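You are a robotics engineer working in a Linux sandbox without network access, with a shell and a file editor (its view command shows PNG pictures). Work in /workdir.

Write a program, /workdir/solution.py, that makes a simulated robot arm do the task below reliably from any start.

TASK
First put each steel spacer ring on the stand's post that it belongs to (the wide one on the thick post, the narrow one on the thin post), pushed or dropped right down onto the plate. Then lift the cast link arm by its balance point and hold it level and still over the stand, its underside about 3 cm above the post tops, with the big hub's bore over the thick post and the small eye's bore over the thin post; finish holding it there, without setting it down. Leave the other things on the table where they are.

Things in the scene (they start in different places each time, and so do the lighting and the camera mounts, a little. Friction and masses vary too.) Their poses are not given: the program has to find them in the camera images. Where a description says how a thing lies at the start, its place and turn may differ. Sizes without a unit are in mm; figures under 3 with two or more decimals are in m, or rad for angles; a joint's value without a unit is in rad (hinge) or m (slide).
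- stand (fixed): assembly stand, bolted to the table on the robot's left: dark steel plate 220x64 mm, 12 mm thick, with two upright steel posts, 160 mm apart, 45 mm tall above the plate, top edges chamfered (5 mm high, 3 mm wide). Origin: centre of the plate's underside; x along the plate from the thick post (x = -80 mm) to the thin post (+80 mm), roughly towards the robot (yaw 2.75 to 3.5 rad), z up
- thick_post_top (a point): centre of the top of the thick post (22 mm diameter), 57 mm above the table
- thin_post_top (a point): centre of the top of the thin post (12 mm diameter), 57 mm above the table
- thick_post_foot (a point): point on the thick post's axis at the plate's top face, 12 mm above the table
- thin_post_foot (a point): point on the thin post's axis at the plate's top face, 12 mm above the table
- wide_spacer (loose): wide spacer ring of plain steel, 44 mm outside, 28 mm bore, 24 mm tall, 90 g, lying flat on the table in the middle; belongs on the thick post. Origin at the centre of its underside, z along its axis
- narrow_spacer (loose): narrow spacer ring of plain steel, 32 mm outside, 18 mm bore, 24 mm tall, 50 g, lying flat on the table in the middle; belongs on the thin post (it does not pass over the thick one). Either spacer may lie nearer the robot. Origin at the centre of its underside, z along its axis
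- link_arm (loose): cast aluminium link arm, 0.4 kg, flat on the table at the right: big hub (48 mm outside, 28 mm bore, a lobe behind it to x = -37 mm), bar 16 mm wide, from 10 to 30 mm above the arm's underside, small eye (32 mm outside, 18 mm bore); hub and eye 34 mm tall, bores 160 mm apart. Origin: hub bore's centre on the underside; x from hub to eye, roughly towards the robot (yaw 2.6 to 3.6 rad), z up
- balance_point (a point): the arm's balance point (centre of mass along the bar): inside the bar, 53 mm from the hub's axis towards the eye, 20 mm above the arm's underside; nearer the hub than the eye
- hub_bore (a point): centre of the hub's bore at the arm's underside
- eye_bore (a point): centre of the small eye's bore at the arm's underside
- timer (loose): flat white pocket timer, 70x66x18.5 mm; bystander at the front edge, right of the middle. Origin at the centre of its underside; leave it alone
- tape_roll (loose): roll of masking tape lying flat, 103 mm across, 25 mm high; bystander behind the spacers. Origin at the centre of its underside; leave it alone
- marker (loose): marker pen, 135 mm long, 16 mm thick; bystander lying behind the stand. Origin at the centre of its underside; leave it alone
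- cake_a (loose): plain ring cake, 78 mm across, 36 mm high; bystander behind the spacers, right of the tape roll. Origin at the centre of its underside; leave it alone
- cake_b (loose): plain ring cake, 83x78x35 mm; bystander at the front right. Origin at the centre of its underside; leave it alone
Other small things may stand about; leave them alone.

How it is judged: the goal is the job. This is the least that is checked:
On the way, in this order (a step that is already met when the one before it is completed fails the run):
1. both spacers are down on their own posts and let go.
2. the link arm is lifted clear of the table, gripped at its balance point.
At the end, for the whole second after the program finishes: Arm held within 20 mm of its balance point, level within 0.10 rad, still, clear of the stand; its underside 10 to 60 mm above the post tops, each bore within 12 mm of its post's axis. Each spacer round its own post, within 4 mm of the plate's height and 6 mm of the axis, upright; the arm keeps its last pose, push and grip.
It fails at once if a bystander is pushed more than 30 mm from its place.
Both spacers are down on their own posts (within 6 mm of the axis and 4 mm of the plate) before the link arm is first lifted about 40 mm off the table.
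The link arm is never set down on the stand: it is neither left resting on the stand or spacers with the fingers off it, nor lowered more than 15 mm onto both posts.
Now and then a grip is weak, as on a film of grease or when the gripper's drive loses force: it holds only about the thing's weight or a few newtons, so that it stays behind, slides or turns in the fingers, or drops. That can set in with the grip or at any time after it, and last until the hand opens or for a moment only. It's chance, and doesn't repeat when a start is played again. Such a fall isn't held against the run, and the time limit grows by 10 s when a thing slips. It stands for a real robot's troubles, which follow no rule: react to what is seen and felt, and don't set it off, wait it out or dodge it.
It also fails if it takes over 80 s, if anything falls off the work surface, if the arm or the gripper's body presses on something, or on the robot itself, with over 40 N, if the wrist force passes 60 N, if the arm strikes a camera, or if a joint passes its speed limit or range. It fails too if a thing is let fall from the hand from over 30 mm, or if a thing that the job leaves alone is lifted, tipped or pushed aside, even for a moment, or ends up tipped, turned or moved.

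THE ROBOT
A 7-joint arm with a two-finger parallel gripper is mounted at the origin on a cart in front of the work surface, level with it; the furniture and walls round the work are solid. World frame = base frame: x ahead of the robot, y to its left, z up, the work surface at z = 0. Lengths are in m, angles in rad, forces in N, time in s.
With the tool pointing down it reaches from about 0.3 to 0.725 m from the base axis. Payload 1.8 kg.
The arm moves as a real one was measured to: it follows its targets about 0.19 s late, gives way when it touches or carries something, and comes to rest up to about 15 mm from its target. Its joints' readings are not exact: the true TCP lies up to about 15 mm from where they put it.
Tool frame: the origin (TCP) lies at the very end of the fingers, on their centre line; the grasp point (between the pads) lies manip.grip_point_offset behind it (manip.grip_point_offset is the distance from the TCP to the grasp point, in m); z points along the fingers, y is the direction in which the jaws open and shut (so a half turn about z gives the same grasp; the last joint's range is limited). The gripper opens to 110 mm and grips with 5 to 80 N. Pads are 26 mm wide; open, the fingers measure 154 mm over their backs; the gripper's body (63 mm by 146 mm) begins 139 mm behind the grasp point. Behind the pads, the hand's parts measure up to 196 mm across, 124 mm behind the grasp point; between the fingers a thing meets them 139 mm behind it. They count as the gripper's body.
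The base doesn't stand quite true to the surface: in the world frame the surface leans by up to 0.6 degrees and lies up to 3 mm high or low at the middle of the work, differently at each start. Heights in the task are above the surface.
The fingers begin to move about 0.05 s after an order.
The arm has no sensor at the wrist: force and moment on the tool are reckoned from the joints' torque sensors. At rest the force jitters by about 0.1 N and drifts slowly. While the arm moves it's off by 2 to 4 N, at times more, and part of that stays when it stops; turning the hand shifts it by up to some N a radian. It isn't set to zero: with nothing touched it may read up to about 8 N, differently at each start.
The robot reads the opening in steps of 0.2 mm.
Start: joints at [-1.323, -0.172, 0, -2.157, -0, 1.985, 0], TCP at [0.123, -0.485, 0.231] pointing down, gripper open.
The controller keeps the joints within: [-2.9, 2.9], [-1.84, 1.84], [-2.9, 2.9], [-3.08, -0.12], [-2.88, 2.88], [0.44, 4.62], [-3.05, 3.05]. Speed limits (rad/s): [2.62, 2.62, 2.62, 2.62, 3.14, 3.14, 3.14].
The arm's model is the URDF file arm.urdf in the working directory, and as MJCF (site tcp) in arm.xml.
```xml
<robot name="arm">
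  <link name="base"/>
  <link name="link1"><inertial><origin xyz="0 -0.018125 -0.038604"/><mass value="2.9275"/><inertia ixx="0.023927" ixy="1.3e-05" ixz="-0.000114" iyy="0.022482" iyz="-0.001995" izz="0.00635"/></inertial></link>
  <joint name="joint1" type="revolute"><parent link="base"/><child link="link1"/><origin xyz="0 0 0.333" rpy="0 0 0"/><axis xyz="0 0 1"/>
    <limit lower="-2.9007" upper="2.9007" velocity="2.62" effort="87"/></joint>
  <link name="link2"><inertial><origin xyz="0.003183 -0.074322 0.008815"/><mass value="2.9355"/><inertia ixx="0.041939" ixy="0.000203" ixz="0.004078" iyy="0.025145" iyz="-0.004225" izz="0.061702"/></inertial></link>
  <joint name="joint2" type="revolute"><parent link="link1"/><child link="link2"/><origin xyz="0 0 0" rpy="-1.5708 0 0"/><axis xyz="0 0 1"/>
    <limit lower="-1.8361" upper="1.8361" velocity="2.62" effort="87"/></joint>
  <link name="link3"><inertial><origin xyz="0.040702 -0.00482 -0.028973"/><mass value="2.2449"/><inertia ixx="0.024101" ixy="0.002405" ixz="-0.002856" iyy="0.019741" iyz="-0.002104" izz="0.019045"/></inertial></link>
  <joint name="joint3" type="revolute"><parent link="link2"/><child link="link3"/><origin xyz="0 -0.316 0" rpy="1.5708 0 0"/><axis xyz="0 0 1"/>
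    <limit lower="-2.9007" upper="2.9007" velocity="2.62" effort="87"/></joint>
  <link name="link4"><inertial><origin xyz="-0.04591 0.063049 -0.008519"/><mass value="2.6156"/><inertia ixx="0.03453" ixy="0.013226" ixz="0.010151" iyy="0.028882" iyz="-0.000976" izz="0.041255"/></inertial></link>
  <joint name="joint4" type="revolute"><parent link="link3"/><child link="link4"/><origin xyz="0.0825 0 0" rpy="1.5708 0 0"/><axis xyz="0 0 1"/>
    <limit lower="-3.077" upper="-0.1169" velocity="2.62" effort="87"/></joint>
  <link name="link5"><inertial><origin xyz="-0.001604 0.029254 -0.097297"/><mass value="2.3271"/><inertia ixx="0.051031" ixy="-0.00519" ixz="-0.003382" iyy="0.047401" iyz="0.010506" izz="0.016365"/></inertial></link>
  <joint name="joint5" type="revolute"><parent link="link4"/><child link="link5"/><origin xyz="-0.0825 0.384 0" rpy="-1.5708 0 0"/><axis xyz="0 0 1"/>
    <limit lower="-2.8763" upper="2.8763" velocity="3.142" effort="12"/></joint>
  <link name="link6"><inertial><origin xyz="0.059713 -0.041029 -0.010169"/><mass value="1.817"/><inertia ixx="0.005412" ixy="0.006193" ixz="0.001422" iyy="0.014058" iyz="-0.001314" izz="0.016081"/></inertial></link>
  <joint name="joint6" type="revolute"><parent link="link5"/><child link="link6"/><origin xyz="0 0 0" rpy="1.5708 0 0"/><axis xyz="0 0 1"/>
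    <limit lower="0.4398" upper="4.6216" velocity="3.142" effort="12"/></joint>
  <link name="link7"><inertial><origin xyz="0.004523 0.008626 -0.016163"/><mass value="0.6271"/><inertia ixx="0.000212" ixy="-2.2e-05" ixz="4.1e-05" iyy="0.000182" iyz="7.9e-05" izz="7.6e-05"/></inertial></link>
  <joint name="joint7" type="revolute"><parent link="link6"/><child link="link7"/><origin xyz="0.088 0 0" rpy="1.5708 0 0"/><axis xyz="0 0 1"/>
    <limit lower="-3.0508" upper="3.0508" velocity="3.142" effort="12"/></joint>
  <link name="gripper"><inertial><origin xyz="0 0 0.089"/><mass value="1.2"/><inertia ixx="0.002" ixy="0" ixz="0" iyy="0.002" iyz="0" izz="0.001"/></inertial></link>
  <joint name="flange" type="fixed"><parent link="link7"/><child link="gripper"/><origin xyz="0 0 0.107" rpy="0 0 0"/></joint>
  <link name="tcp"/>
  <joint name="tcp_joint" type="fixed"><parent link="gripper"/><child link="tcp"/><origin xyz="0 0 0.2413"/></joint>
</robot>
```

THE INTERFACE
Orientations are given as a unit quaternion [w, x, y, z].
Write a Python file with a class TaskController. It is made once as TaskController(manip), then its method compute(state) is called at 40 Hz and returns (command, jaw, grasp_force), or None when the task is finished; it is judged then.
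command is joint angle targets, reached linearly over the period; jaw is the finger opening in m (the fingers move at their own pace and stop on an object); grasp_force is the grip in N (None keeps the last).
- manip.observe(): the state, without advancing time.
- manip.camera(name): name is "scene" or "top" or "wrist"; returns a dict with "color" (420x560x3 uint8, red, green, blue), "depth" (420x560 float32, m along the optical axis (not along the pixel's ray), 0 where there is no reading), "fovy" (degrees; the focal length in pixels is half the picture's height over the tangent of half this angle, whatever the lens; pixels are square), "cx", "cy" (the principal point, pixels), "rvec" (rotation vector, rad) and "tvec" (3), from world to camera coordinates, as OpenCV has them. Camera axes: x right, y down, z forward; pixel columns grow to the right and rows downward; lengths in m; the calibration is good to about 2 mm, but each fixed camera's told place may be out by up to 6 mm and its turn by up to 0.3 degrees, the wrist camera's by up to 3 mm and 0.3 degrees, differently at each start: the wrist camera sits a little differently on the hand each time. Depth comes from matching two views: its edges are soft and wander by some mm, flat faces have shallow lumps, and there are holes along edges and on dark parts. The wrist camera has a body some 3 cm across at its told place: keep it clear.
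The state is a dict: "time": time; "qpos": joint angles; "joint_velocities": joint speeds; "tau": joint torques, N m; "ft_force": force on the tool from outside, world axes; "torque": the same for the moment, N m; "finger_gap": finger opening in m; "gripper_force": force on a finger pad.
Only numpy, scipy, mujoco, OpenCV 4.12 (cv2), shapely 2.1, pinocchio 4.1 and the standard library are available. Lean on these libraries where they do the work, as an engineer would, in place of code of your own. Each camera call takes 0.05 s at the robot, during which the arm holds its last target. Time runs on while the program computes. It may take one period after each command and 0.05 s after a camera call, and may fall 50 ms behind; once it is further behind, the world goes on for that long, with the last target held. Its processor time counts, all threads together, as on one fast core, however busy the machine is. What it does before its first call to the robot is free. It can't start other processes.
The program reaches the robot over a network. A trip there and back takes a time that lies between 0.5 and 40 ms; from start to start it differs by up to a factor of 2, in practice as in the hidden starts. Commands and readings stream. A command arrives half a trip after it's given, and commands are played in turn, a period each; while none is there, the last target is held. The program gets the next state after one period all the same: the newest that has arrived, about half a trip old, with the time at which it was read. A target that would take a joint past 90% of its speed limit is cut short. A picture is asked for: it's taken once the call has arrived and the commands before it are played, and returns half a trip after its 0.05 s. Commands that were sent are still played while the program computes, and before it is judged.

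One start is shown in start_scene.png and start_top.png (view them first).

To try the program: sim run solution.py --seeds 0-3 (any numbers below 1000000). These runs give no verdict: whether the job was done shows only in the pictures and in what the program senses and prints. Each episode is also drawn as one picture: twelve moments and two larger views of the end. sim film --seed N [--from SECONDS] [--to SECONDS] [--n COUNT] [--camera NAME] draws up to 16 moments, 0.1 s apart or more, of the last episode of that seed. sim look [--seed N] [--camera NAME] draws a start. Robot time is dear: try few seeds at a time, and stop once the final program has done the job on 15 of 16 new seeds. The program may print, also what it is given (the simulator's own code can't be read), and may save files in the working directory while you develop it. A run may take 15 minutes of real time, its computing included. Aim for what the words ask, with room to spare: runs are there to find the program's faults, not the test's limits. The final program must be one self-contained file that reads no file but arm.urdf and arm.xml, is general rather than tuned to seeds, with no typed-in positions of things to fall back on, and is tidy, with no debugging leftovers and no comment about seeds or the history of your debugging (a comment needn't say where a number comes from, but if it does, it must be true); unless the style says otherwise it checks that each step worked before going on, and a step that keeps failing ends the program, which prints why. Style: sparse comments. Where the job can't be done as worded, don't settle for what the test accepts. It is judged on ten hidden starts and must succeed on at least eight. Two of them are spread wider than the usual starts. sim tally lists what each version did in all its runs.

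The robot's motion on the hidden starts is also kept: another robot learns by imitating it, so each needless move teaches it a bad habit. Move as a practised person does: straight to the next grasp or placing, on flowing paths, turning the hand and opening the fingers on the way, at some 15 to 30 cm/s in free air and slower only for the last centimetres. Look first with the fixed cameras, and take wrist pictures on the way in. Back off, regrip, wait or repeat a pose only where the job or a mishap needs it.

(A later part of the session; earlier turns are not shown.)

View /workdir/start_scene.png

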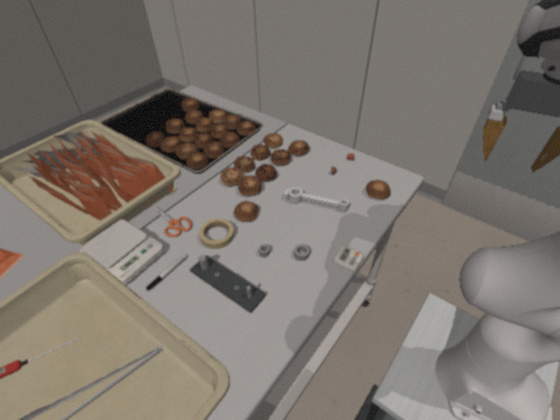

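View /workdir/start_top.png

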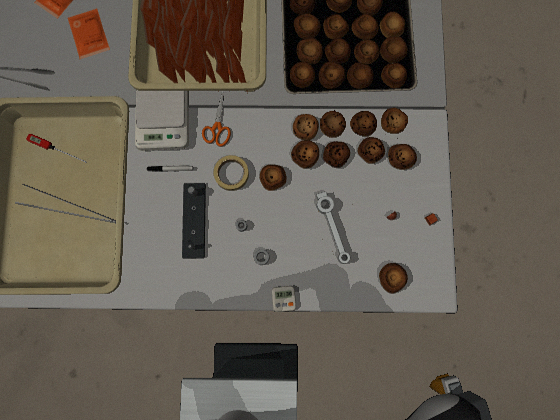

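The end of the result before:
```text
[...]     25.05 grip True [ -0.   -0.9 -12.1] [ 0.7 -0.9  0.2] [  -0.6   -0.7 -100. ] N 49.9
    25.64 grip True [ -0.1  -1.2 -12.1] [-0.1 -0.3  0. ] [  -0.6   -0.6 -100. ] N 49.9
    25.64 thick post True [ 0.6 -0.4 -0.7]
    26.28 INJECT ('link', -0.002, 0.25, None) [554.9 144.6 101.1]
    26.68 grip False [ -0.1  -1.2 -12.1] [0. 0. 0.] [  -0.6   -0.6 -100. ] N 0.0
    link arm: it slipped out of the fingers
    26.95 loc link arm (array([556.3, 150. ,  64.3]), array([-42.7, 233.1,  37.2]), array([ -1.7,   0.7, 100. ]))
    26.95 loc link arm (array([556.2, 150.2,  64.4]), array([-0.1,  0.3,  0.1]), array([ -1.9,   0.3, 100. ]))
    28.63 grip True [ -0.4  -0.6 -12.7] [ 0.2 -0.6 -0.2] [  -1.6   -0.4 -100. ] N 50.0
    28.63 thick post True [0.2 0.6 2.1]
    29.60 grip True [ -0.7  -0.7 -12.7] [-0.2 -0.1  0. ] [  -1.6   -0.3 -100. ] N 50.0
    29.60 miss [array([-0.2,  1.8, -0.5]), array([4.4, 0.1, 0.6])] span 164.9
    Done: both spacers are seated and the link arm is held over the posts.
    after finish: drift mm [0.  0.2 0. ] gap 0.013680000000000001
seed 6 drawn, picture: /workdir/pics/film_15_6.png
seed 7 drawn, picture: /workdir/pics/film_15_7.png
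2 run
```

```bash
cd /workdir; python dev/show.py 76e2
```

View /workdir/dev/w.png

View /workdir/dev/v.png

View /workdir/pics/film_15_7.png

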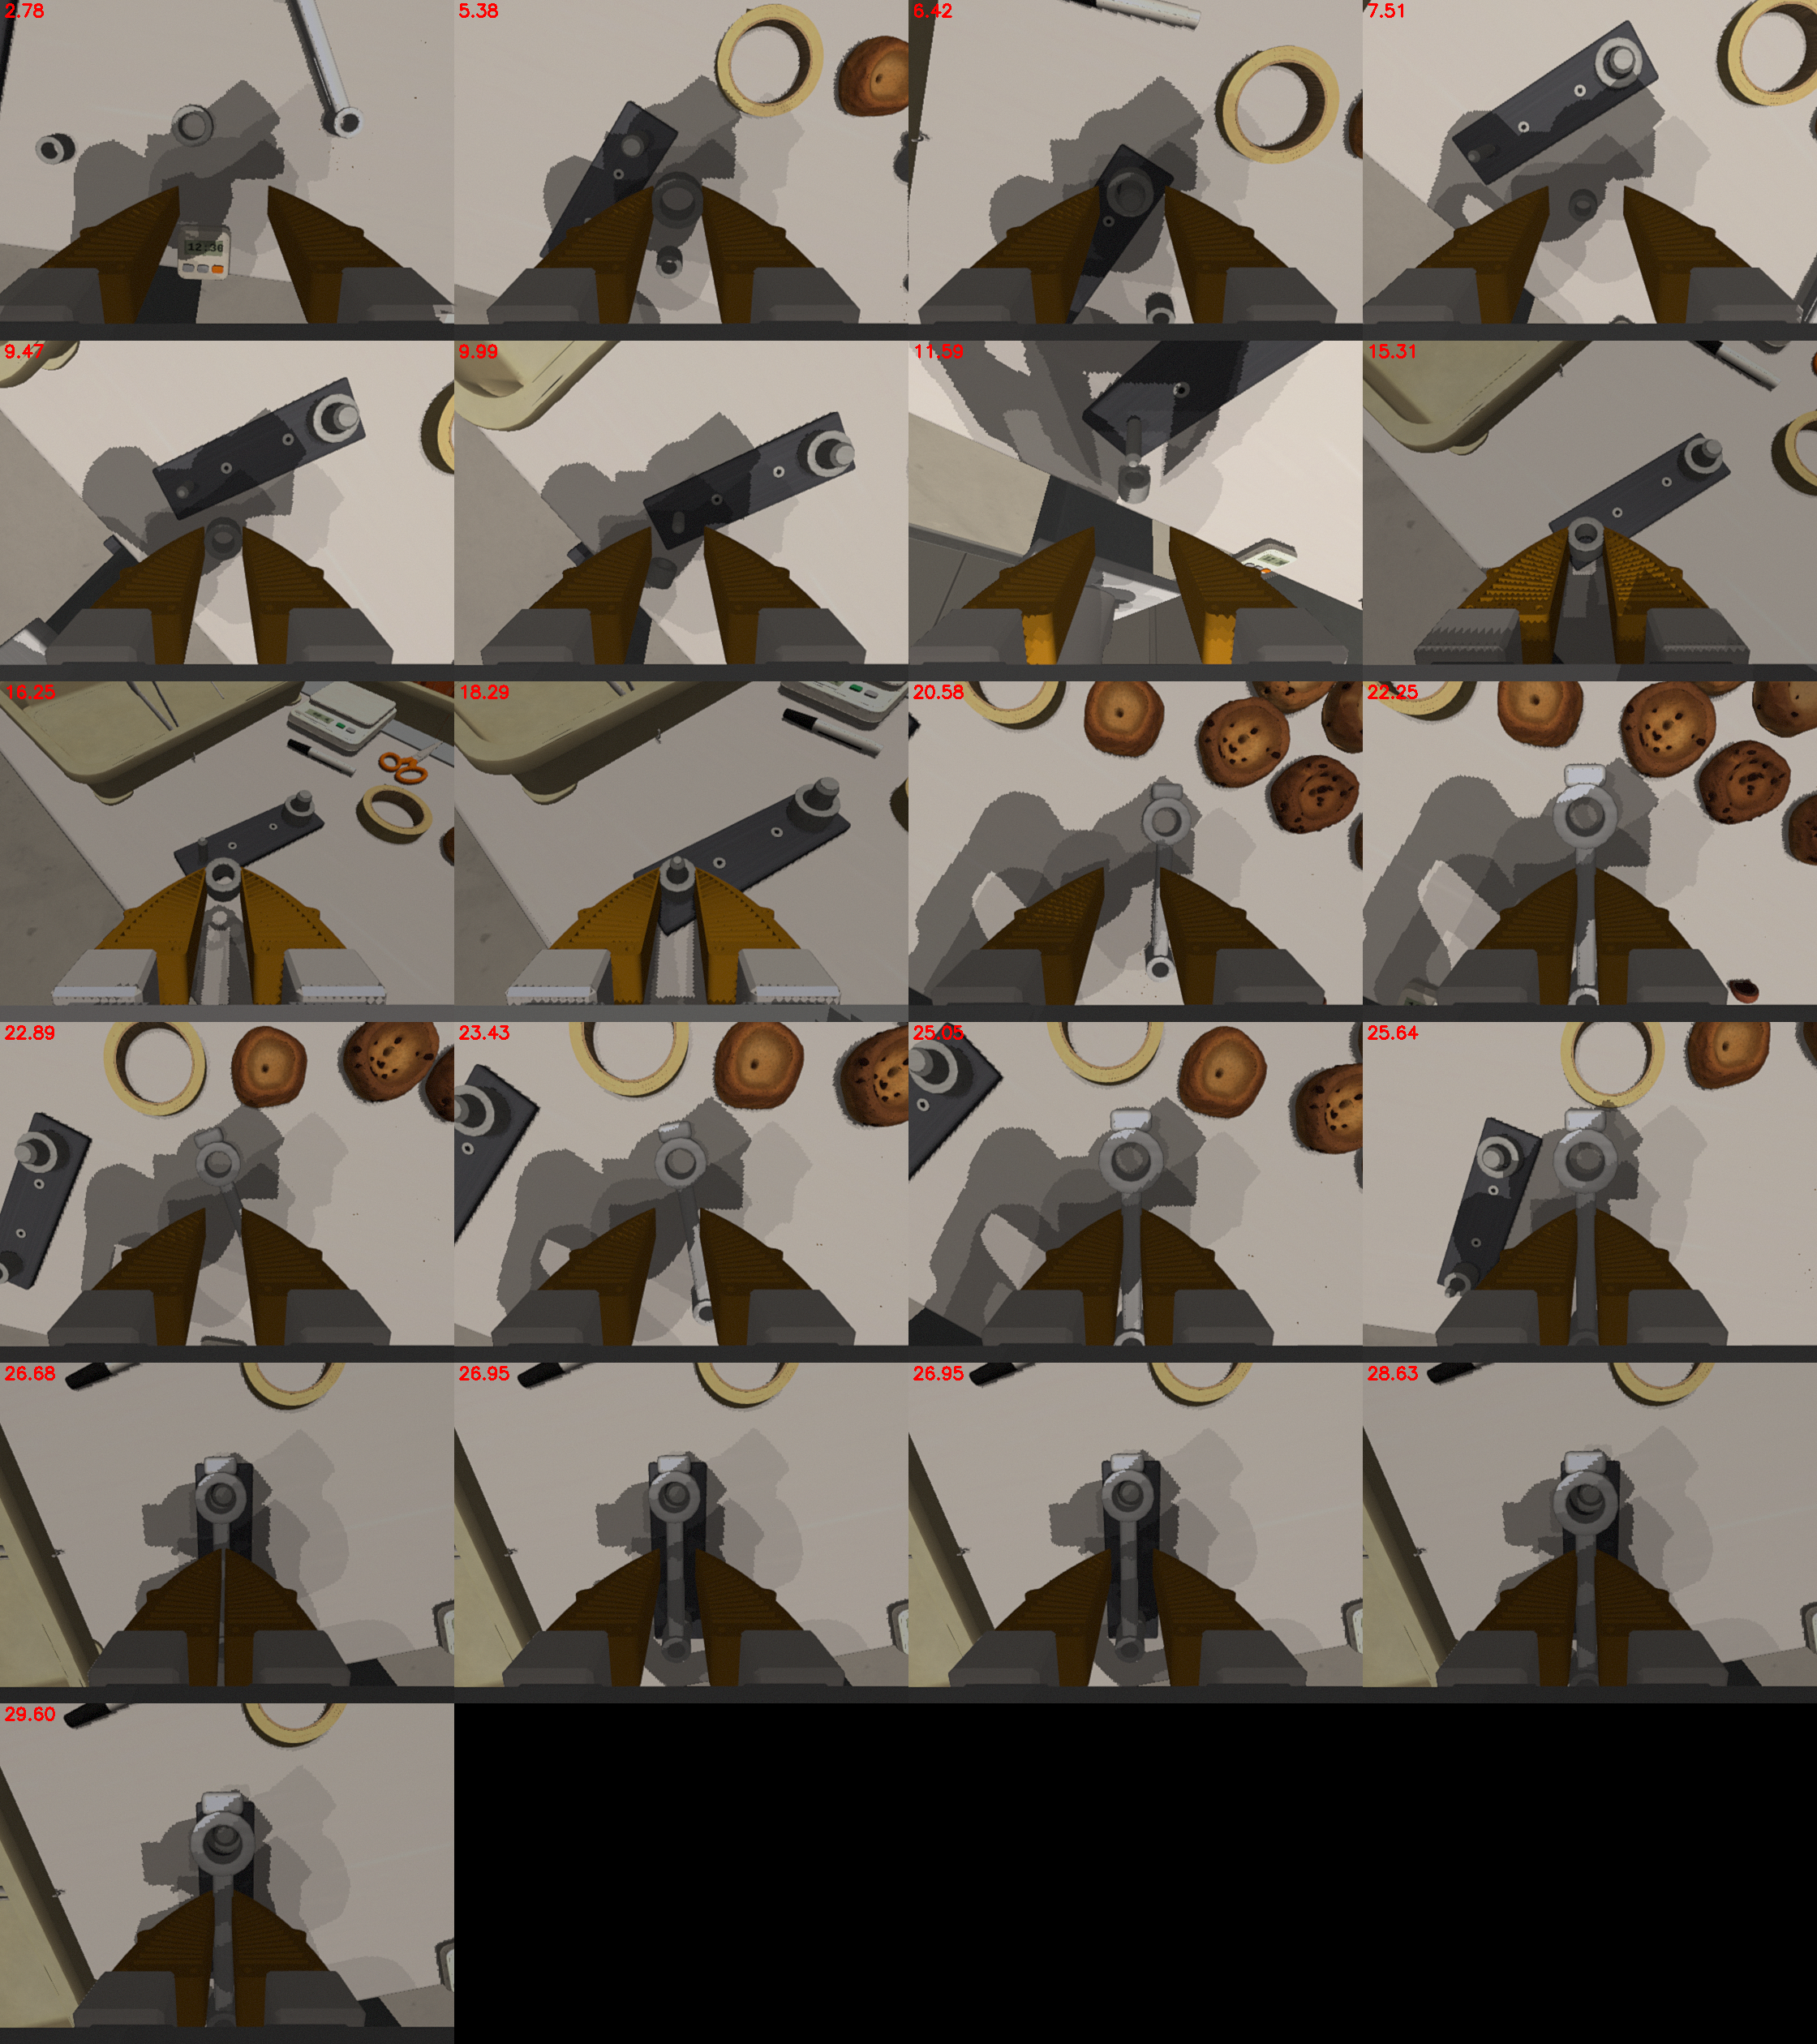

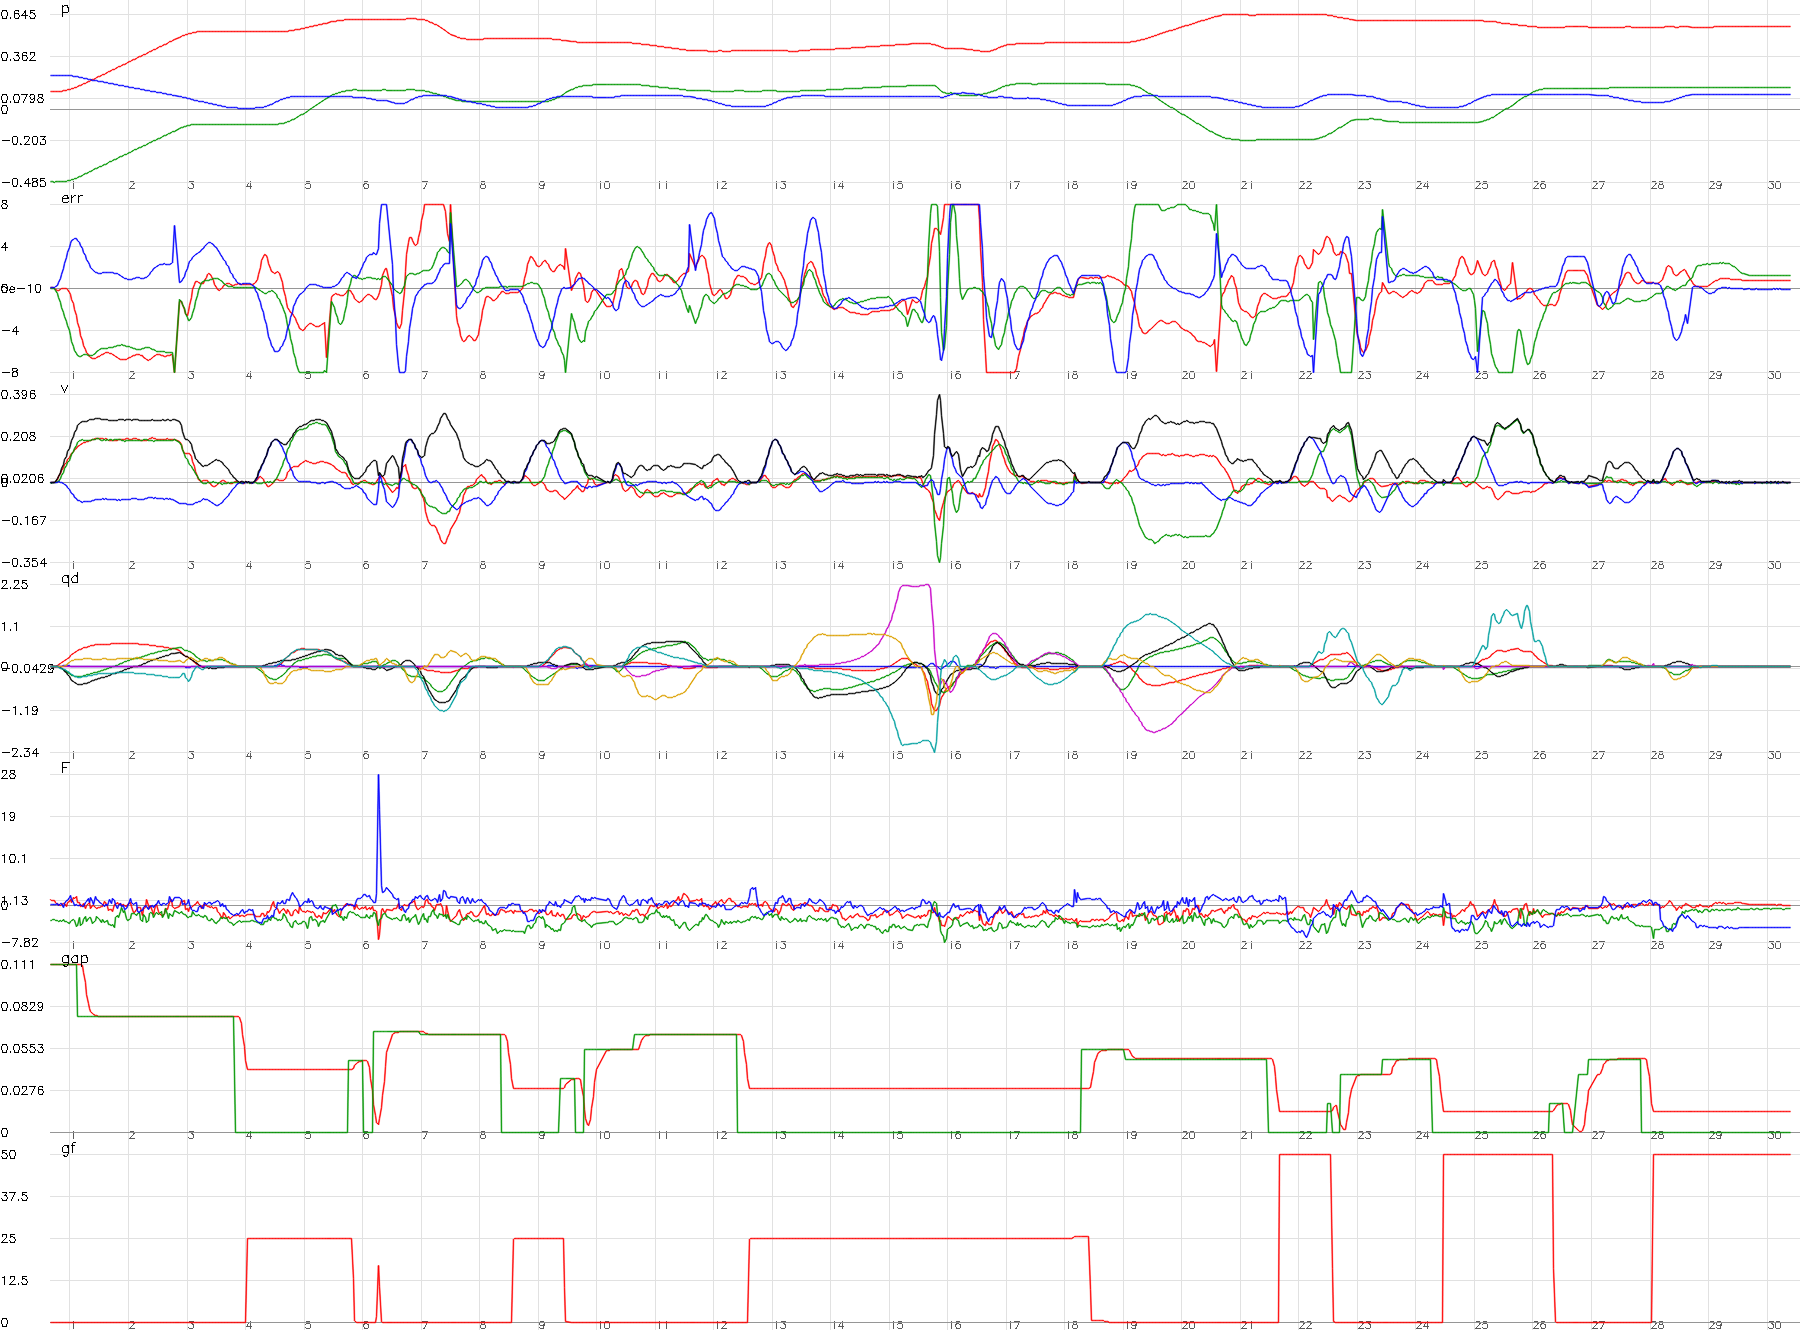

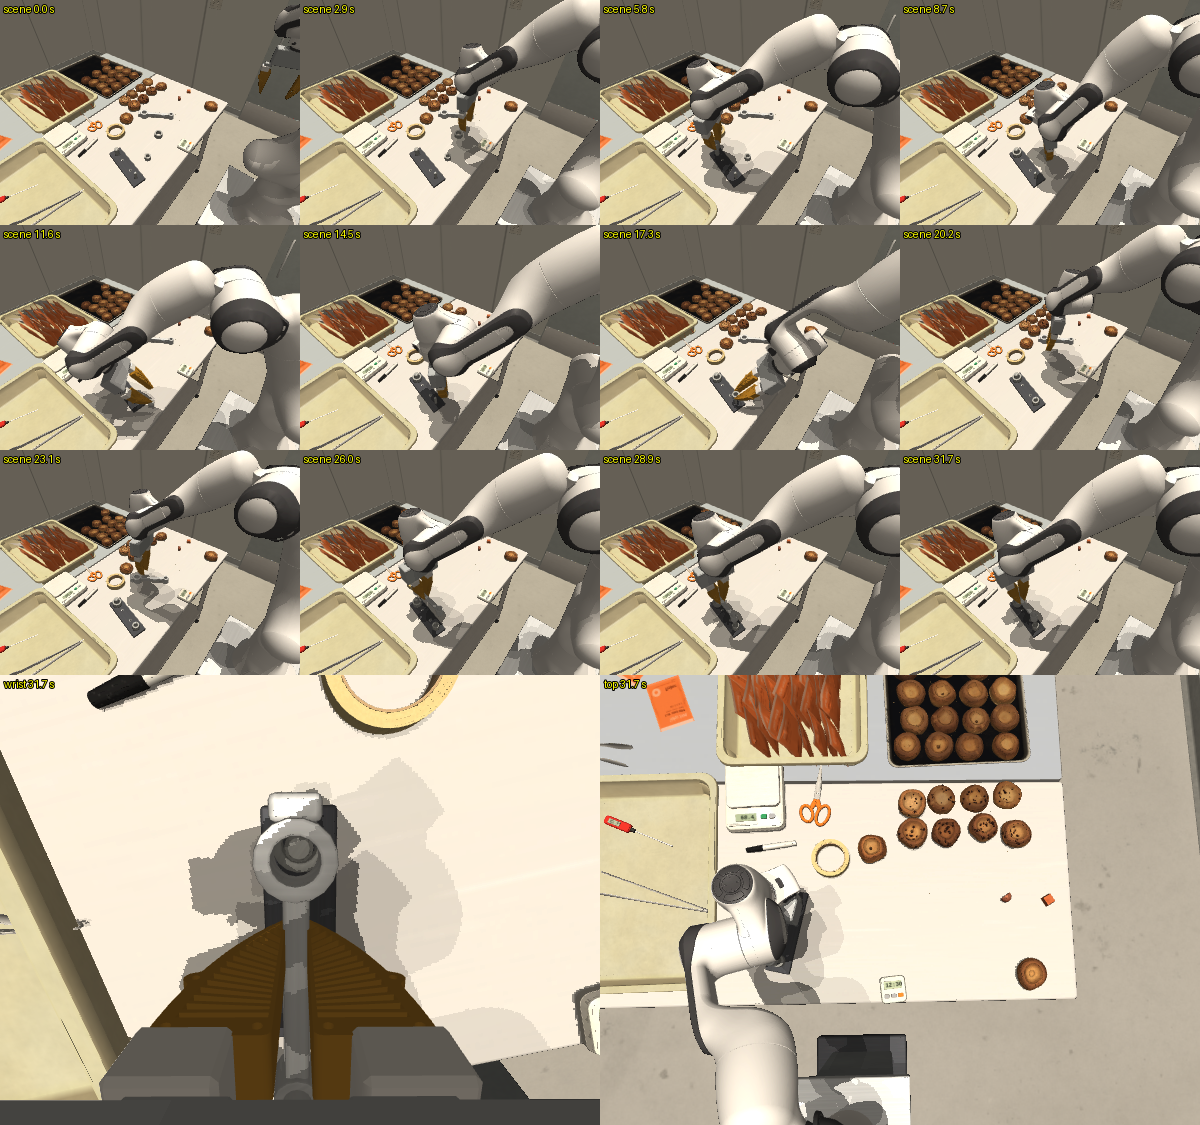

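```bash
cd /workdir; python - <<'E'
import sys;sys.path.insert(0,'dev');from ed import edit
edit(
('self.empty_gap = 0.5 * width','self.shut = post.width + 0.004  # if the spacer is lost, the fingers still clear the post'),
('grip_force, empty_gap = 50.0, 0.005','grip_force, shut = 50.0, 0.002'),
('self.held and self.state["finger_gap"] < self.held.empty_gap','self.held and self.empty(self.held)'),
('self.state["finger_gap"] < part.empty_gap','self.empty(part)'),
('self.jaw, self.force = 0.0, part.grip_force','self.jaw, self.force = part.shut, part.grip_force'),
('''    def firm(self''','''    def empty(self, part):
        return self.state["finger_gap"] < part.shut + 0.003

    def firm(self'''),
('0.11, 0.032','0.11, 0.028'),
('part.width + 0.022','part.width + OPENING_MARGIN'),
('''            if np.linalg.norm(self.state["ft_force"]) > 40:
''','''            self.strain += 0.3 * (np.linalg.norm(self.state["ft_force"]) - self.strain)
            if self.strain > MAX_FORCE:
'''),
('CONTACT_FORCE = 12.0','CONTACT_FORCE, MAX_FORCE = 12.0, 35.0'),
('''        self.held = None
''','''        self.strain = 0.0
        self.held = None
'''),
('''    def reaches(self, start, end):
        q, (low, high) = self.q, self.model.jnt_range.T
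        for pose in np.linspace(start, end, 15):
            q = self.ik(pose, q)
            if (q < low + 0.15).any() or (q > high - 0.15).any() or np.linalg.svd(self.jacobian(q))[1][-1] < 0.06:
                return False
        return True
''','''    def reaches(self, *poses):
        """Whether the way through these poses keeps clear of joint limits and singularities."""
        q, (low, high) = self.q, self.model.jnt_range.T
        for start, end in zip(poses, poses[1:]):
            for pose in np.linspace(start, end, 12):
                q = self.ik(pose, q)
                freedom = np.linalg.svd(np.delete(self.jacobian(q), 2, axis=1), compute_uv=False)[-1]
                if (q < low + 0.15).any() or (q > high - 0.15).any() or freedom < 0.08:
                    return False
        return True
'''),
('liked = self.placing_yaws(spacer, p)[0]','liked = self.placing_yaw(spacer, p)'),
('''    def placing_yaws(self, spacer, origin):
        """Yaws, best first, at which the wrist camera sees the post ahead of the held spacer."""
        post = self.poses[spacer.post].p
        yaws = unwrap(heading(post - origin), heading(post)) + np.linspace(-0.9, 0.9, 13)
        return sorted(yaws, key=lambda yaw: abs(yaw - heading(post)))
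''','''    def placing_yaw(self, spacer, origin):
        """Yaw at which the wrist camera sees the post ahead of the held spacer on the way in."""
        post = self.poses[spacer.post].p
        course = unwrap(heading(post - origin), heading(post))
        return np.clip(heading(post), course - 0.9, course + 0.9)

    def over_post(self, spacer, gap, yaw):
        return self.holding_pose(self.poses[spacer.post].p + UP * (spacer.rest + gap), yaw)

    def short_of_post(self, spacer, yaw):
        """A pose from which the held spacer does not hide its post."""
        pose = self.over_post(spacer, 0.02, yaw)
        return pose - np.r_[(0.055 - 0.04 * min(pose[4], 0.0)) * about_z(yaw)[:, 0], 0, 0]

    def tilted_placing_yaw(self, spacer):
        for yaw in sorted(np.arange(-1.8, 2.5, 0.3), key=lambda yaw: abs(yaw - self.path.goal[3])):
            if self.arm.reaches(self.path.goal, self.short_of_post(spacer, yaw), self.over_post(spacer, PLATE - POST_TOP, yaw)):
                return yaw
        raise Failure(f"the {spacer.post.name} is out of reach with the hand tilted")
'''),
('''        return self.link_pose(thick + (thin - thick) * BALANCE / SPAN + UP * (HOLD_HEIGHT + LINK.rest), thin - thick)
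''','''        along = (thin - thick) / np.linalg.norm(thin - thick)
        return self.link_pose(thick + along * BALANCE + UP * (HOLD_HEIGHT + LINK.rest), along)
'''),
('''        misses = [p + R @ [x, 0, -LINK.rest] - UP * HOLD_HEIGHT - self.poses[post].p for post, x in bores.items()]
        return np.linalg.norm(misses, axis=1).max() < 0.006
''','''        misses = np.array([p + R @ [x, 0, -LINK.rest] - UP * HOLD_HEIGHT - self.poses[post].p for post, x in bores.items()])
        hub, eye = misses @ R
        return np.linalg.norm(hub) < 0.005 and np.linalg.norm(eye[1:]) < 0.005
'''),
)
s=open('solution.py').read()
a=s.index('    def place_spacer');b=s.index('            self.check_grip()\n            if not self.locate_post(spacer.post)')
s=s[:a]+'''    def place_spacer(self, spacer):
        post = self.poses[spacer.post].p
        tilted = abs(self.path.goal[4]) > 0.2
        yaw = self.tilted_placing_yaw(spacer) if tilted else self.placing_yaw(spacer, self.poses[spacer].p)
        for _ in range(ATTEMPTS):
            target = self.over_post(spacer, 0.02, yaw)
            if tilted or np.linalg.norm(target[:2] - self.path.goal[:2]) < 0.06:
                yield from self.run(self.travel(self.short_of_post(spacer, yaw), target[2]))
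                arrival = self.travel(target, target[2])
            else:
                arrival = self.travel(target, target[2])
                yield from self.run(arrival - 0.4)
            self.look(post)
'''+s[b:]
s=s.replace('ALL, over_post(0.014, yaw)','ALL, self.over_post(spacer, 0.014, yaw)').replace('self.lower(over_post(PLATE','self.lower(self.over_post(spacer, PLATE').replace('''within=0.008)
            self.look(target)''','''within=0.008)
            self.look(post)''')
open('solution.py','w').write(s)
E
cat > dev/t7.py <<'E'
import sys,glob,pickle;sys.path[:0]=['dev','.']
from solution import *
np.set_printoptions(precision=2,suppress=True,linewidth=200)
a=Arm();q0=np.array([-1.323,-.172,0,-2.157,0,1.985,0]);s0=np.array([.123,-.485,.23,-1.323,0])
def goto(p):
    q=q0
    for x in np.linspace(s0,p,20):q=a.ik(x,q)
    a.q=q
yaws=np.arange(-1.8,2.5,.3)
for xy in((.44,.15),(.5,.2),(.62,.1),(.66,.22),(.42,0),(.6,-.1)):
  for pitch in(-.8,.8,0):
    p=np.r_[xy,.09,.3,0];goto(p)
    print(xy,pitch,''.join('#' if a.reaches(p,np.r_[xy-(.055-.04*min(pitch,0))*about_z(y)[:2,0],.09,y,pitch],np.r_[xy,.02,y,pitch]) else '.' for y in yaws))
for f in sorted(glob.glob('logs/*.pkl')):
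    _,pics=pickle.load(open(f,'rb'));v=View(*map(np.concatenate,zip(*[back_project(c,np.inf) for c in pics[1:3]])),WORK_CENTRE,WORK_RADIUS);m=Relief(v,WORK_CENTRE,WORK_RADIUS);free=np.ones_like(m.known,bool);o=[]
    for part, yaws in ((STAND, np.arange(2.5, 3.8, 0.09)), (LINK, np.arange(2.3, 3.95, 0.1)), *((s, [0.0]) for s in SPACERS)):
        s,xy,y=m.match(part,yaws,free);c=m.footprint(part,v.resting(part,xy,y),.01);free&=~c
        o+=[s]+([m.match(part,yaws,free&(np.linalg.norm(m.grid()-xy,axis=-1)>.04))[0]] if part in SPACERS else [])
        if part is not STAND:m.height[c]=0
    print(f,np.array(o))
E
python dev/t7.py; sed -n '/^class Arm/,$p' solution.py
```

```text
(0.44, 0.15) -0.8 #####.....#####
(0.44, 0.15) 0.8 ###############
(0.44, 0.15) 0 ###############
(0.5, 0.2) -0.8 .#####....#####
(0.5, 0.2) 0.8 ######....#####
(0.5, 0.2) 0 ###############
(0.62, 0.1) -0.8 .####...#####..
(0.62, 0.1) 0.8 ###........####
(0.62, 0.1) 0 ###############
(0.66, 0.22) -0.8 ..####...####..
(0.66, 0.22) 0.8 ...............
(0.66, 0.22) 0 ###############
(0.42, 0) -0.8 ##........#####
(0.42, 0) 0.8 ###############
(0.42, 0) 0 ###############
(0.6, -0.1) -0.8 ####...#####...
(0.6, -0.1) 0.8 ##.......######
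(0.6, -0.1) 0 ###############
logs/0daa.pkl [0.06 0.1  0.1  0.5  0.11 0.48]
logs/0f5f.pkl [0.06 0.16 0.14 0.5  0.11 0.47]
logs/33b1.pkl [0.06 0.09 0.09 0.5  0.12 0.5 ]
logs/5388.pkl [0.07 0.09 0.12 0.5  0.11 0.47]
logs/76e2.pkl [0.09 0.08 0.14 0.5  0.2  0.49]
logs/afc0.pkl [0.1  0.07 0.1  0.49 0.09 0.43]
logs/b111.pkl [0.06 0.07 0.1  0.5  0.12 0.5 ]
logs/d7c2.pkl [0.06 0.12 0.15 0.5  0.11 0.49]
logs/dccf.pkl [0.07 0.09 0.12 0.5  0.11 0.47]
class Arm:
    """Kinematics, and joint targets that make up for the soft arm's lag, friction and load."""

    JOINT_STIFFNESS = np.array([70.0, 40, 40, 38, 35, 48, 11])
    JOINT_DAMPING = np.array([9.0, 8, 8, 7, 3, 3.6, 1.3])
    TOOL_STIFFNESS = np.repeat([300.0, 15], 3)
    TOOL_DAMPING = np.repeat([25.0, 2], 3)
    FRICTION = np.array([0.9, 1.1, 0.8, 0.9, 0.9, 1.5, 0.37])
    DELAY = 0.11

    def __init__(self):
        self.model = mujoco.MjModel.from_xml_path("arm.xml")
        self.data = mujoco.MjData(self.model)
        self.q = None
        self.forget()

    def forget(self):
        self.history = []
        self.integral = np.zeros(7)

    def fk(self, q):
        self.data.qpos[:] = q
        mujoco.mj_kinematics(self.model, self.data)
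        return self.data.site_xpos[0].copy(), self.data.site_xmat[0].reshape(3, 3).copy()

    def jacobian(self, q):
        self.fk(q)
        mujoco.mj_comPos(self.model, self.data)
        J = np.zeros((6, 7))
        mujoco.mj_jacSite(self.model, self.data, J[:3], J[3:], 0)
        return J

    def ik(self, pose, q, steps=3):
        R = hand_rotation(*pose[3:])
        for _ in range(steps):
            p, now = self.fk(q)
            error = np.r_[pose[:3] - p, cv2.Rodrigues(R @ now.T)[0].ravel(), -0.1 * q[2]]
            J = np.vstack([self.jacobian(q), 0.1 * np.eye(7)[2]])
            q = q + np.linalg.solve(J.T @ J + 1e-4 * np.eye(7), J.T @ error)
        return q

    def reaches(self, *poses):
        """Whether the way through these poses keeps clear of joint limits and singularities."""
        q, (low, high) = self.q, self.model.jnt_range.T
        for start, end in zip(poses, poses[1:]):
            for pose in np.linspace(start, end, 12):
                q = self.ik(pose, q)
                freedom = np.linalg.svd(np.delete(self.jacobian(q), 2, axis=1), compute_uv=False)[-1]
                if (q < low + 0.15).any() or (q > high - 0.15).any() or freedom < 0.08:
                    return False
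        return True

    def command(self, path, state, load):
        last = state["qpos"] if self.q is None else self.q
        before, q, after = (self.ik(path.pose(k * DT), last) for k in (-1, 0, 1))
        self.q = q
        speed, accel = (after - before) / (2 * DT), (after - 2 * q + before) / DT**2
        self.history = self.history[-12:] + [(state["time"], q, speed)]
        times, qs, speeds = map(np.array, zip(*self.history))
        due = lambda a: np.array([np.interp(state["time"] - self.DELAY, times, c) for c in a.T])
        error, speed_error = due(qs) - state["qpos"], due(speeds) - state["joint_velocities"]
        self.integral = np.clip(self.integral + 4.0 * DT * np.clip(error, -0.01, 0.01), -0.04, 0.04)

        J = self.jacobian(q)
        mujoco.mj_forward(self.model, self.data)
        torque = np.zeros(7)
        mujoco.mj_mulM(self.model, self.data, torque, accel)
        torque += self.JOINT_DAMPING * speed + J.T @ (self.TOOL_DAMPING * (J @ speed)) + J[2] * load
        torque += 0.9 * self.FRICTION * np.tanh((speed + 4.0 * error) / 0.02)
        K = np.diag(self.JOINT_STIFFNESS) + J.T @ (self.TOOL_STIFFNESS[:, None] * J)
        return q + np.linalg.solve(K, torque) + 0.7 * error + 0.08 * speed_error + self.integral


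class TaskController:
    def __init__(self, manip):
        self.manip = manip
        self.arm = Arm()
        self.state = manip.observe()
        p, R = self.arm.fk(self.state["qpos"])
        self.path = Path([*p, heading(R[:, 0]), 0.0])
        self.jaw, self.force = MAX_OPENING, None
        self.strain = 0.0
        self.held = None
        self.grip = None  # pose of the held part in the hand
        self.first_grip = None
        self.poses = {}
        self.disturbed = set()
        self.aligned = False
        self.steps = self.job()

    def compute(self, state):
        self.state = state
        try:
            return next(self.steps, None)
        except Failure as failure:
            print(f"Stopped: {failure}")
            return None

    def job(self):
        self.survey()
        for spacer in min(SPACERS, SPACERS[::-1], key=self.route_length):
            yield from self.persist(spacer, self.place_spacer)
        yield from self.persist(LINK, self.present_link)
        print("Done: both spacers are seated and the link arm is held over the posts.")

    def route_length(self, spacers):
        stops = [self.path.goal[:3]] + [self.poses[p].p for s in spacers for p in (s, s.post)] + [self.poses[LINK].p]
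        return np.linalg.norm(np.diff(stops, axis=0), axis=1).sum()

    def persist(self, part, deliver):
        for attempt in range(ATTEMPTS):
            try:
                if attempt and (yield from self.recover(part)):
                    return
                yield from self.pick(part)
                yield from deliver(part)
                return
            except Mishap as mishap:
                print(f"{part.name}: {mishap}")
        raise Failure(f"the {part.name} went wrong {ATTEMPTS} times")

    # Seeing

    def survey(self):
        camera, (p, R) = camera_pose(self.manip.camera("wrist")), self.arm.fk(self.state["qpos"])
        self.hand_in_camera = relative(camera, Pose(p, R))
        clouds = [back_project(self.manip.camera("top"), np.inf) for _ in range(2)]
        self.view = View(*map(np.concatenate, zip(*clouds)), WORK_CENTRE, WORK_RADIUS)
        self.map = Relief(self.view, WORK_CENTRE, WORK_RADIUS)
        free = np.ones_like(self.map.known, bool)
        for part, yaws in ((STAND, np.arange(2.5, 3.8, 0.09)), (LINK, np.arange(2.3, 3.95, 0.1)), *((s, [0.0]) for s in SPACERS)):
            misfit, xy, yaw = self.map.match(part, yaws, free)
            if misfit > 0.4:
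                raise Failure(f"the top camera does not show the {part.name}")
            self.poses[part] = self.view.resting(part, xy, yaw)
            covered = self.map.footprint(part, self.poses[part], 0.01)
            free &= ~covered
            if part is not STAND:
                self.map.height[covered] = 0.0
        stand = self.poses.pop(STAND)
        for post in (THICK, THIN):
            self.poses[post] = self.view.resting(post, stand.p[:2] + post.along * stand.R[:2, 0])
        self.link_home = self.poses[LINK]

    def look(self, near, radius=0.17):
        """Take a wrist picture, leaving out the fingers."""
        picture = self.manip.camera("wrist")
        self.path.now += 0.04  # the arm coasts on while the picture is taken
        self.hand = compose(camera_pose(picture), self.hand_in_camera)
        view = View(*back_project(picture, 0.012), near, radius)
        x, y, z = ((view.points - self.hand.p) @ self.hand.R).T
        fingers = (z < 0.008) & (abs(x) < 0.022) & (abs(y) > self.state["finger_gap"] / 2 - 0.003)
        view.keep(~fingers & (z > -0.07))
        self.view = view

    def surroundings(self, part):
        """Height map of everything but this part."""
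        height = self.map.height.copy()
        for other in {*SPACERS, LINK} - {part}:
            pose = self.poses[other]
            covered = self.map.footprint(other, pose, 0.001)
            height[covered] = np.maximum(height[covered], pose.p[2] - self.view.table(pose.p) + other.top)
        return height

    def locate(self, part):
        """Update a loose part's pose from the last wrist picture."""
        view, prior = self.view, self.poses[part]
        if part in self.disturbed:
            pose = view.search(part, self.map, self.surroundings(part))
        else:
            yaws = heading(prior.R[:, 0]) + np.array([-0.05, 0.05] if part is LINK else [0.0])
            relief = Relief(view, prior.p, part.reach + 0.05)
            _, xy, yaw = relief.match(part, yaws, np.linalg.norm(relief.grid() - prior.p[:2], axis=-1) < 0.035)
            pose, seen = view.fit(part, view.resting(part, xy, yaw), view.heights > 0.005)
            if seen < 0.4 or pose.R[2, 2] < 0.98:
                pose = None
            elif not self.aligned:
                self.align(pose.p - prior.p)
        if pose is not None:
            self.poses[part] = pose
        return pose

    def align(self, shift):
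        """Move what the top camera found into the frame of the arm's own readings."""
        self.poses = {part: Pose(p + shift, R) for part, (p, R) in self.poses.items()}
        self.link_home = self.poses[LINK]
        self.map.corner = self.map.corner + shift[:2]
        self.aligned = True

    def locate_post(self, post):
        view = self.view
        top = (abs(view.heights - POST_TOP) < 0.004) & (np.linalg.norm(view.points[:, :2] - self.poses[post].p[:2], axis=1) < 0.028)
        if top.sum() < 15:
            return False
        guess = view.resting(post, np.median(view.points[top, :2], axis=0))
        pose, seen = view.fit(post, guess, view.heights > POST_TOP - 0.016, margin=0.006, stiffness=10.0)
        if seen > 0.45:
            self.poses[post] = pose
        return seen > 0.45

    def check_grip(self):
        """Measure the held part's pose in the hand; tells whether it is still as it was gripped."""
        view, expected = self.view, compose(self.hand, self.grip)
        offsets = view.points - expected.p
        blob = ((abs(offsets @ self.hand.R[:, 1]) < 0.028) & (np.linalg.norm(offsets, axis=1) < self.held.reach + 0.015)
                & (offsets[:, 2] > -0.027) & (view.heights > 0.008))
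        pose = view.explain(self.held, blob, expected)
        if pose is None:
            return False
        self.grip = relative(self.hand, pose)
        slid = np.linalg.norm((self.grip.p - self.first_grip.p)[[0, 2]])
        return slid < 0.005 and abs(self.grip.R[0, 2] - self.first_grip.R[0, 2]) < 0.08

    def empty(self, part):
        return self.state["finger_gap"] < part.shut + 0.003

    def firm(self, part):
        return self.state["gripper_force"] > 0.6 * part.grip_force

    def seated(self, spacer):
        view, post = self.view, self.poses[spacer.post].p
        radius = np.linalg.norm(view.points[:, :2] - post[:2], axis=1)
        face = (abs(view.heights - PLATE - spacer.height) < 0.004) & (radius > spacer.post.width / 2 + 0.002) & (radius < spacer.width / 2 + 0.005)
        if view.areas[face].sum() < 0.3 * spacer.area:
            return False
        centred = Pose(post - UP * (POST_TOP - PLATE - spacer.rest), np.eye(3))
        pose, seen = view.fit(spacer, centred, face, margin=0.008, stiffness=10.0)
        if seen < 0.3 or np.linalg.norm(pose.p[:2] - post[:2]) > 0.008:
            return False
        self.poses[spacer] = pose
        return True

    # Moving

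    def tcp(self):
        return self.arm.fk(self.state["qpos"])[0]

    def run(self, until, done=lambda: False):
        """Follow the path up to a time; tells whether `done` cut it short."""
        while self.path.now < until:
            if done():
                return True
            self.path.tick()
            self.targets = self.arm.command(self.path, self.state, self.held.weight if self.held else 0.0)
            yield self.targets, self.jaw, self.force
            if self.held and self.empty(self.held):
                raise Mishap("it slipped out of the fingers")
            self.strain += 0.3 * (np.linalg.norm(self.state["ft_force"]) - self.strain)
            if self.strain > MAX_FORCE:
                raise Failure("the hand ran into something")
        return False

    def travel(self, target, cruise):
        """Rise, cross and sink to a pose in one arc; gives the time at which the crossing ends."""
        path, start = self.path, self.path.goal.copy()
        turn = np.abs(target[3:] - start[3:])
        cross = max(travel_time(np.linalg.norm(target[:2] - start[:2]), CROSS_SPEED),
                    travel_time(turn[0], YAW_SPEED), travel_time(turn[1], PITCH_SPEED))
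        cruise, delay = max(cruise, target[2]), 0.0
        if start[2] < cruise - 0.005:
            rise = travel_time(cruise - start[2], RISE_SPEED)
            path.move(Z, cruise, rise)
            reach = self.held.reach + 0.05 if self.held else 0.0
            by_post = any(np.linalg.norm(start[:2] - self.poses[post].p[:2]) < reach for post in (THICK, THIN))
            delay = rise * (0.75 if by_post else 0.42)
        else:
            path.move(Z, cruise, max(cross - 0.2, travel_time(start[2] - cruise, RISE_SPEED)))
        path.move(Z, target[2], 0.8, max(delay + cross - 0.65, 1.5 * delay))
        path.move(TURN, target[3:], cross, delay)
        return path.move(XY, target[:2], cross, delay)

    def come_to_rest(self):
        """Hold the last target until the joints stand still."""
        still = 0
        for _ in range(40):
            yield self.targets, self.jaw, self.force
            still = still + 1 if abs(self.state["joint_velocities"]).max() < 0.012 else 0
            if still == 5:
                return

    def lower(self, z, duration, within, overlap=0.0):
        """Go down once the hand is nearly in line; tells whether it met something on the way."""
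        yield from self.run(self.path.now + 1.2, lambda: np.linalg.norm(self.tcp()[:2] - self.path.goal[:2]) < within)
        free = self.state["ft_force"][2]
        end = self.path.move(Z, z, duration)
        blocked = yield from self.run(end - overlap, lambda: self.state["ft_force"][2] - free > CONTACT_FORCE)
        if blocked:
            self.path = Path([*self.tcp(), *self.path.goal[3:]], self.path.now)
            self.arm.forget()
        return blocked

    def release(self, part):
        self.held, self.jaw = None, part.width + OPENING_MARGIN
        opened = yield from self.run(self.path.now + 1.5, lambda: self.state["finger_gap"] > part.width + 0.008)
        if not opened:
            raise Failure("the fingers do not open")

    def above_table(self, p, height):
        return self.view.table(p) + height

    # Planning

    def grasp_pose(self, part, yaw, pitch):
        depth = LINK_DEPTH if part is LINK else SPACER_DEPTH
        return np.r_[self.poses[part].p + depth * hand_rotation(yaw, pitch)[:, 2], yaw, pitch]

    def link_grasp(self):
        to_hub = -self.poses[LINK].R[:, 0]
        if self.poses[LINK].R[2, 2] < 0.7:
            raise Failure("the link arm has fallen over and cannot be gripped upright")
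        return heading(to_hub), -np.arcsin(to_hub[2]) * (abs(to_hub[2]) > 0.06)

    def spacer_grasp(self, spacer):
        """Yaw and pitch that leave the fingers room and need little turning."""
        p, R = self.poses[spacer]
        axis = R[:, 2] * np.copysign(1, R[2, 2])
        tilt = np.arccos(min(axis[2], 1.0))
        liked = self.placing_yaw(spacer, p)
        if tilt < 0.2:
            options = [(liked + turn, 0.0) for turn in np.arange(-8, 9) * 0.2]
        else:
            # Half of the tilt is taken up at the grasp, the other half at the post.
            yaw = unwrap(heading(axis), liked)
            options = [(yaw, tilt / 2), (unwrap(yaw + np.pi, liked), -tilt / 2)]
            if tilt > 1.45:
                options += [(yaw, -pitch) for yaw, pitch in options]
            options = [o for o in options if self.arm.reaches(self.path.goal, self.grasp_pose(spacer, *o))]
            if not options:
                raise Failure(f"the {spacer.name} lies out of reach")
        tips = p[2] - self.view.table(p) - SPACER_DEPTH
        obstacles = self.map.grid()[self.surroundings(spacer) > tips + 0.002] - p[:2]
        obstacles = obstacles[np.linalg.norm(obstacles, axis=1) < 0.12]

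        def cost(option):
            x, y = (obstacles @ about_z(option[0])[:2, :2]).T
            room = prism(abs(x) - 0.013, abs(abs(y) - (spacer.width + OPENING_MARGIN) / 2 - 0.008) - 0.008).min(initial=0.015)
            return 0.003 * abs(option[0] - liked) - room

        return min(options, key=cost)

    def placing_yaw(self, spacer, origin):
        """Yaw at which the wrist camera sees the post ahead of the held spacer on the way in."""
        post = self.poses[spacer.post].p
        course = unwrap(heading(post - origin), heading(post))
        return np.clip(heading(post), course - 0.9, course + 0.9)

    def over_post(self, spacer, gap, yaw):
        return self.holding_pose(self.poses[spacer.post].p + UP * (spacer.rest + gap), yaw)

    def short_of_post(self, spacer, yaw):
        """A pose from which the held spacer does not hide its post."""
        pose = self.over_post(spacer, 0.02, yaw)
        return pose - np.r_[(0.055 - 0.04 * min(pose[4], 0.0)) * about_z(yaw)[:, 0], 0, 0]

    def tilted_placing_yaw(self, spacer):
        for yaw in sorted(np.arange(-1.8, 2.5, 0.3), key=lambda yaw: abs(yaw - self.path.goal[3])):
            if self.arm.reaches(self.path.goal, self.short_of_post(spacer, yaw), self.over_post(spacer, PLATE - POST_TOP, yaw)):
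                return yaw
        raise Failure(f"the {spacer.post.name} is out of reach with the hand tilted")

    def holding_pose(self, point, yaw):
        """Hand pose that holds the gripped part level with its origin at a point."""
        up = self.grip.R[:, 2]
        lean = -self.view.plane[:2] @ about_z(yaw)[:2, 0]
        pitch = np.clip(np.arctan(up[0] / up[2]) + lean, -0.9, 0.9)
        return np.r_[point - hand_rotation(yaw, pitch) @ self.grip.p, yaw, pitch]

    def link_pose(self, point, direction):
        along = self.grip.R[:, 0]
        return self.holding_pose(point, unwrap(heading(direction) + heading(along), self.path.goal[3]))

    def presenting_pose(self):
        thick, thin = self.poses[THICK].p, self.poses[THIN].p
        along = (thin - thick) / np.linalg.norm(thin - thick)
        return self.link_pose(thick + along * BALANCE + UP * (HOLD_HEIGHT + LINK.rest), along)

    # Steps of the job

    def pick(self, part):
        turn = self.link_grasp() if part is LINK else self.spacer_grasp(part)
        hover = np.eye(5)[2] * (part.top + 0.028)
        target = self.grasp_pose(part, *turn) + hover
        far = np.linalg.norm(target[:2] - self.path.goal[:2]) > 0.03
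        arrival = self.travel(target, max(self.above_table(target, CRUISE), target[2] + 0.025) if far else target[2])
        glance = arrival - (0.3 if self.aligned else 0.45)
        yield from self.run(min(self.path.now + 0.5, glance))
        self.jaw = part.width + OPENING_MARGIN
        yield from self.run(glance)
        self.look(self.poses[part].p)
        if self.locate(part) is None or np.linalg.norm(self.poses[part].p[:2] - target[:2]) > 0.04:
            raise Mishap("it is not where it was seen")
        grasp = self.grasp_pose(part, *(self.link_grasp() if part is LINK else turn))
        self.path.move(XY + TURN, grasp[XY + TURN], 0.45)
        if (yield from self.lower(grasp[2], 0.8, within=0.015, overlap=0.05)):
            raise Mishap("the fingers met something on the way down")
        yield from self.grasp(part)

    def grasp(self, part):
        for _ in range(2):
            self.jaw, self.force = part.shut, part.grip_force
            closed = yield from self.run(self.path.now + 0.8, lambda: self.state["finger_gap"] < part.width + 0.003)
            yield from self.run(self.path.now + 0.15, lambda: self.firm(part))
            if not closed or self.empty(part):
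                raise Mishap("the fingers did not close on it")
            if self.firm(part):
                p, R = relative(Pose(*self.arm.fk(self.state["qpos"])), self.poses[part])
                self.held = part
                self.grip = self.first_grip = Pose(p * [1, 0, 1], R)
                return
            print(f"{part.name}: the grip is weak")
            yield from self.release(part)
        raise Mishap("the grip stays weak")

    def place_spacer(self, spacer):
        post = self.poses[spacer.post].p
        tilted = abs(self.path.goal[4]) > 0.2
        yaw = self.tilted_placing_yaw(spacer) if tilted else self.placing_yaw(spacer, self.poses[spacer].p)
        for _ in range(ATTEMPTS):
            target = self.over_post(spacer, 0.02, yaw)
            if tilted or np.linalg.norm(target[:2] - self.path.goal[:2]) < 0.06:
                yield from self.run(self.travel(self.short_of_post(spacer, yaw), target[2]))
                arrival = self.travel(target, target[2])
            else:
                arrival = self.travel(target, target[2])
                yield from self.run(arrival - 0.4)
            self.look(post)
            self.check_grip()
            if not self.locate_post(spacer.post):
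                print(f"{spacer.name}: the {spacer.post.name} was hidden")
                continue
            self.path.move(ALL, self.over_post(spacer, 0.014, yaw), max(arrival - self.path.now, 0.4))
            yield from self.lower(self.over_post(spacer, PLATE - POST_TOP, yaw)[2], 1.1, within=0.008)
            self.look(post)
            if self.seated(spacer):
                yield from self.release(spacer)
                return
            print(f"{spacer.name}: it did not go down its post")
        raise Failure(f"the {spacer.name} does not go onto the {spacer.post.name}")

    def present_link(self, link):
        target = self.presenting_pose()
        lifted = self.path.now + 0.55
        arrival = self.travel(target, target[2])
        if arrival - 0.6 > lifted + 0.3:
            yield from self.run(lifted)
            yield from self.watch_link()
        yield from self.run(max(arrival - 0.6, lifted))
        yield from self.watch_link()
        thick = self.poses[THICK].p
        if self.locate_post(THICK):
            self.poses[THIN] = Pose(self.poses[THIN].p + self.poses[THICK].p - thick, np.eye(3))
        for _ in range(ATTEMPTS):
            arrival = self.path.move(ALL, self.presenting_pose(), max(arrival - self.path.now, 0.5))
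            yield from self.run(arrival + 0.25)
            yield from self.come_to_rest()
            yield from self.watch_link()
            if self.link_in_place():
                return
        raise Failure("the link arm does not settle over the posts")

    def link_in_place(self):
        p, R = compose(self.hand, self.grip)
        bores = {THICK: -BALANCE, THIN: SPAN - BALANCE}
        misses = np.array([p + R @ [x, 0, -LINK.rest] - UP * HOLD_HEIGHT - self.poses[post].p for post, x in bores.items()])
        hub, eye = misses @ R
        return np.linalg.norm(hub) < 0.005 and np.linalg.norm(eye[1:]) < 0.005

    def watch_link(self):
        """If the grip on the link arm is giving way, lay it back on the table to be gripped afresh."""
        self.look(self.path.pose(), 0.2)
        if self.check_grip() and self.firm(LINK):
            return
        self.path.stop()
        home = self.link_home
        target = self.link_pose(home.p + UP * 0.03, home.R[:, 0])
        far = np.linalg.norm(target[:2] - self.path.goal[:2]) > 0.04
        droop = (SPAN - BALANCE) * abs(target[4] - self.path.goal[4])
        yield from self.run(self.travel(target, self.presenting_pose()[2] + droop if far else target[2]))
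        self.look(home.p)
        self.check_grip()
        target = self.link_pose(home.p, home.R[:, 0])
        self.path.move(TURN, target[3:], 0.4)
        yield from self.lower(target[2], 0.8, within=0.015)
        raise Mishap("the grip gave way")

    def recover(self, part):
        """Let go, and find the part again from above; tells whether it has ended up in place."""
        self.disturbed.add(part)
        lost_at = self.path.pose(-0.3)
        self.path.stop()
        yield from self.release(part)
        yaw = self.path.goal[3]
        nearby = np.r_[lost_at[:2] - 0.04 * about_z(yaw)[:2, 0], self.above_table(lost_at, 0.14), yaw, 0.0]
        overview = np.r_[WORK_CENTRE - [0.08, 0.0], 0.3, 0.0, 0.0]
        for vantage, radius in ((None, 0.17), (nearby, 0.25), (overview, WORK_RADIUS)):
            if vantage is not None:
                yield from self.run(self.travel(vantage, vantage[2]))
            self.look(self.path.goal, radius)
            if part is not LINK and self.seated(part):
                return True
            pose = self.locate(part)
            if pose is not None and pose.p[2] < self.above_table(pose.p, POST_TOP + part.rest + 0.008):
                return False
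        raise Failure(f"the {part.name} is not to be seen on the table or the stand")
```

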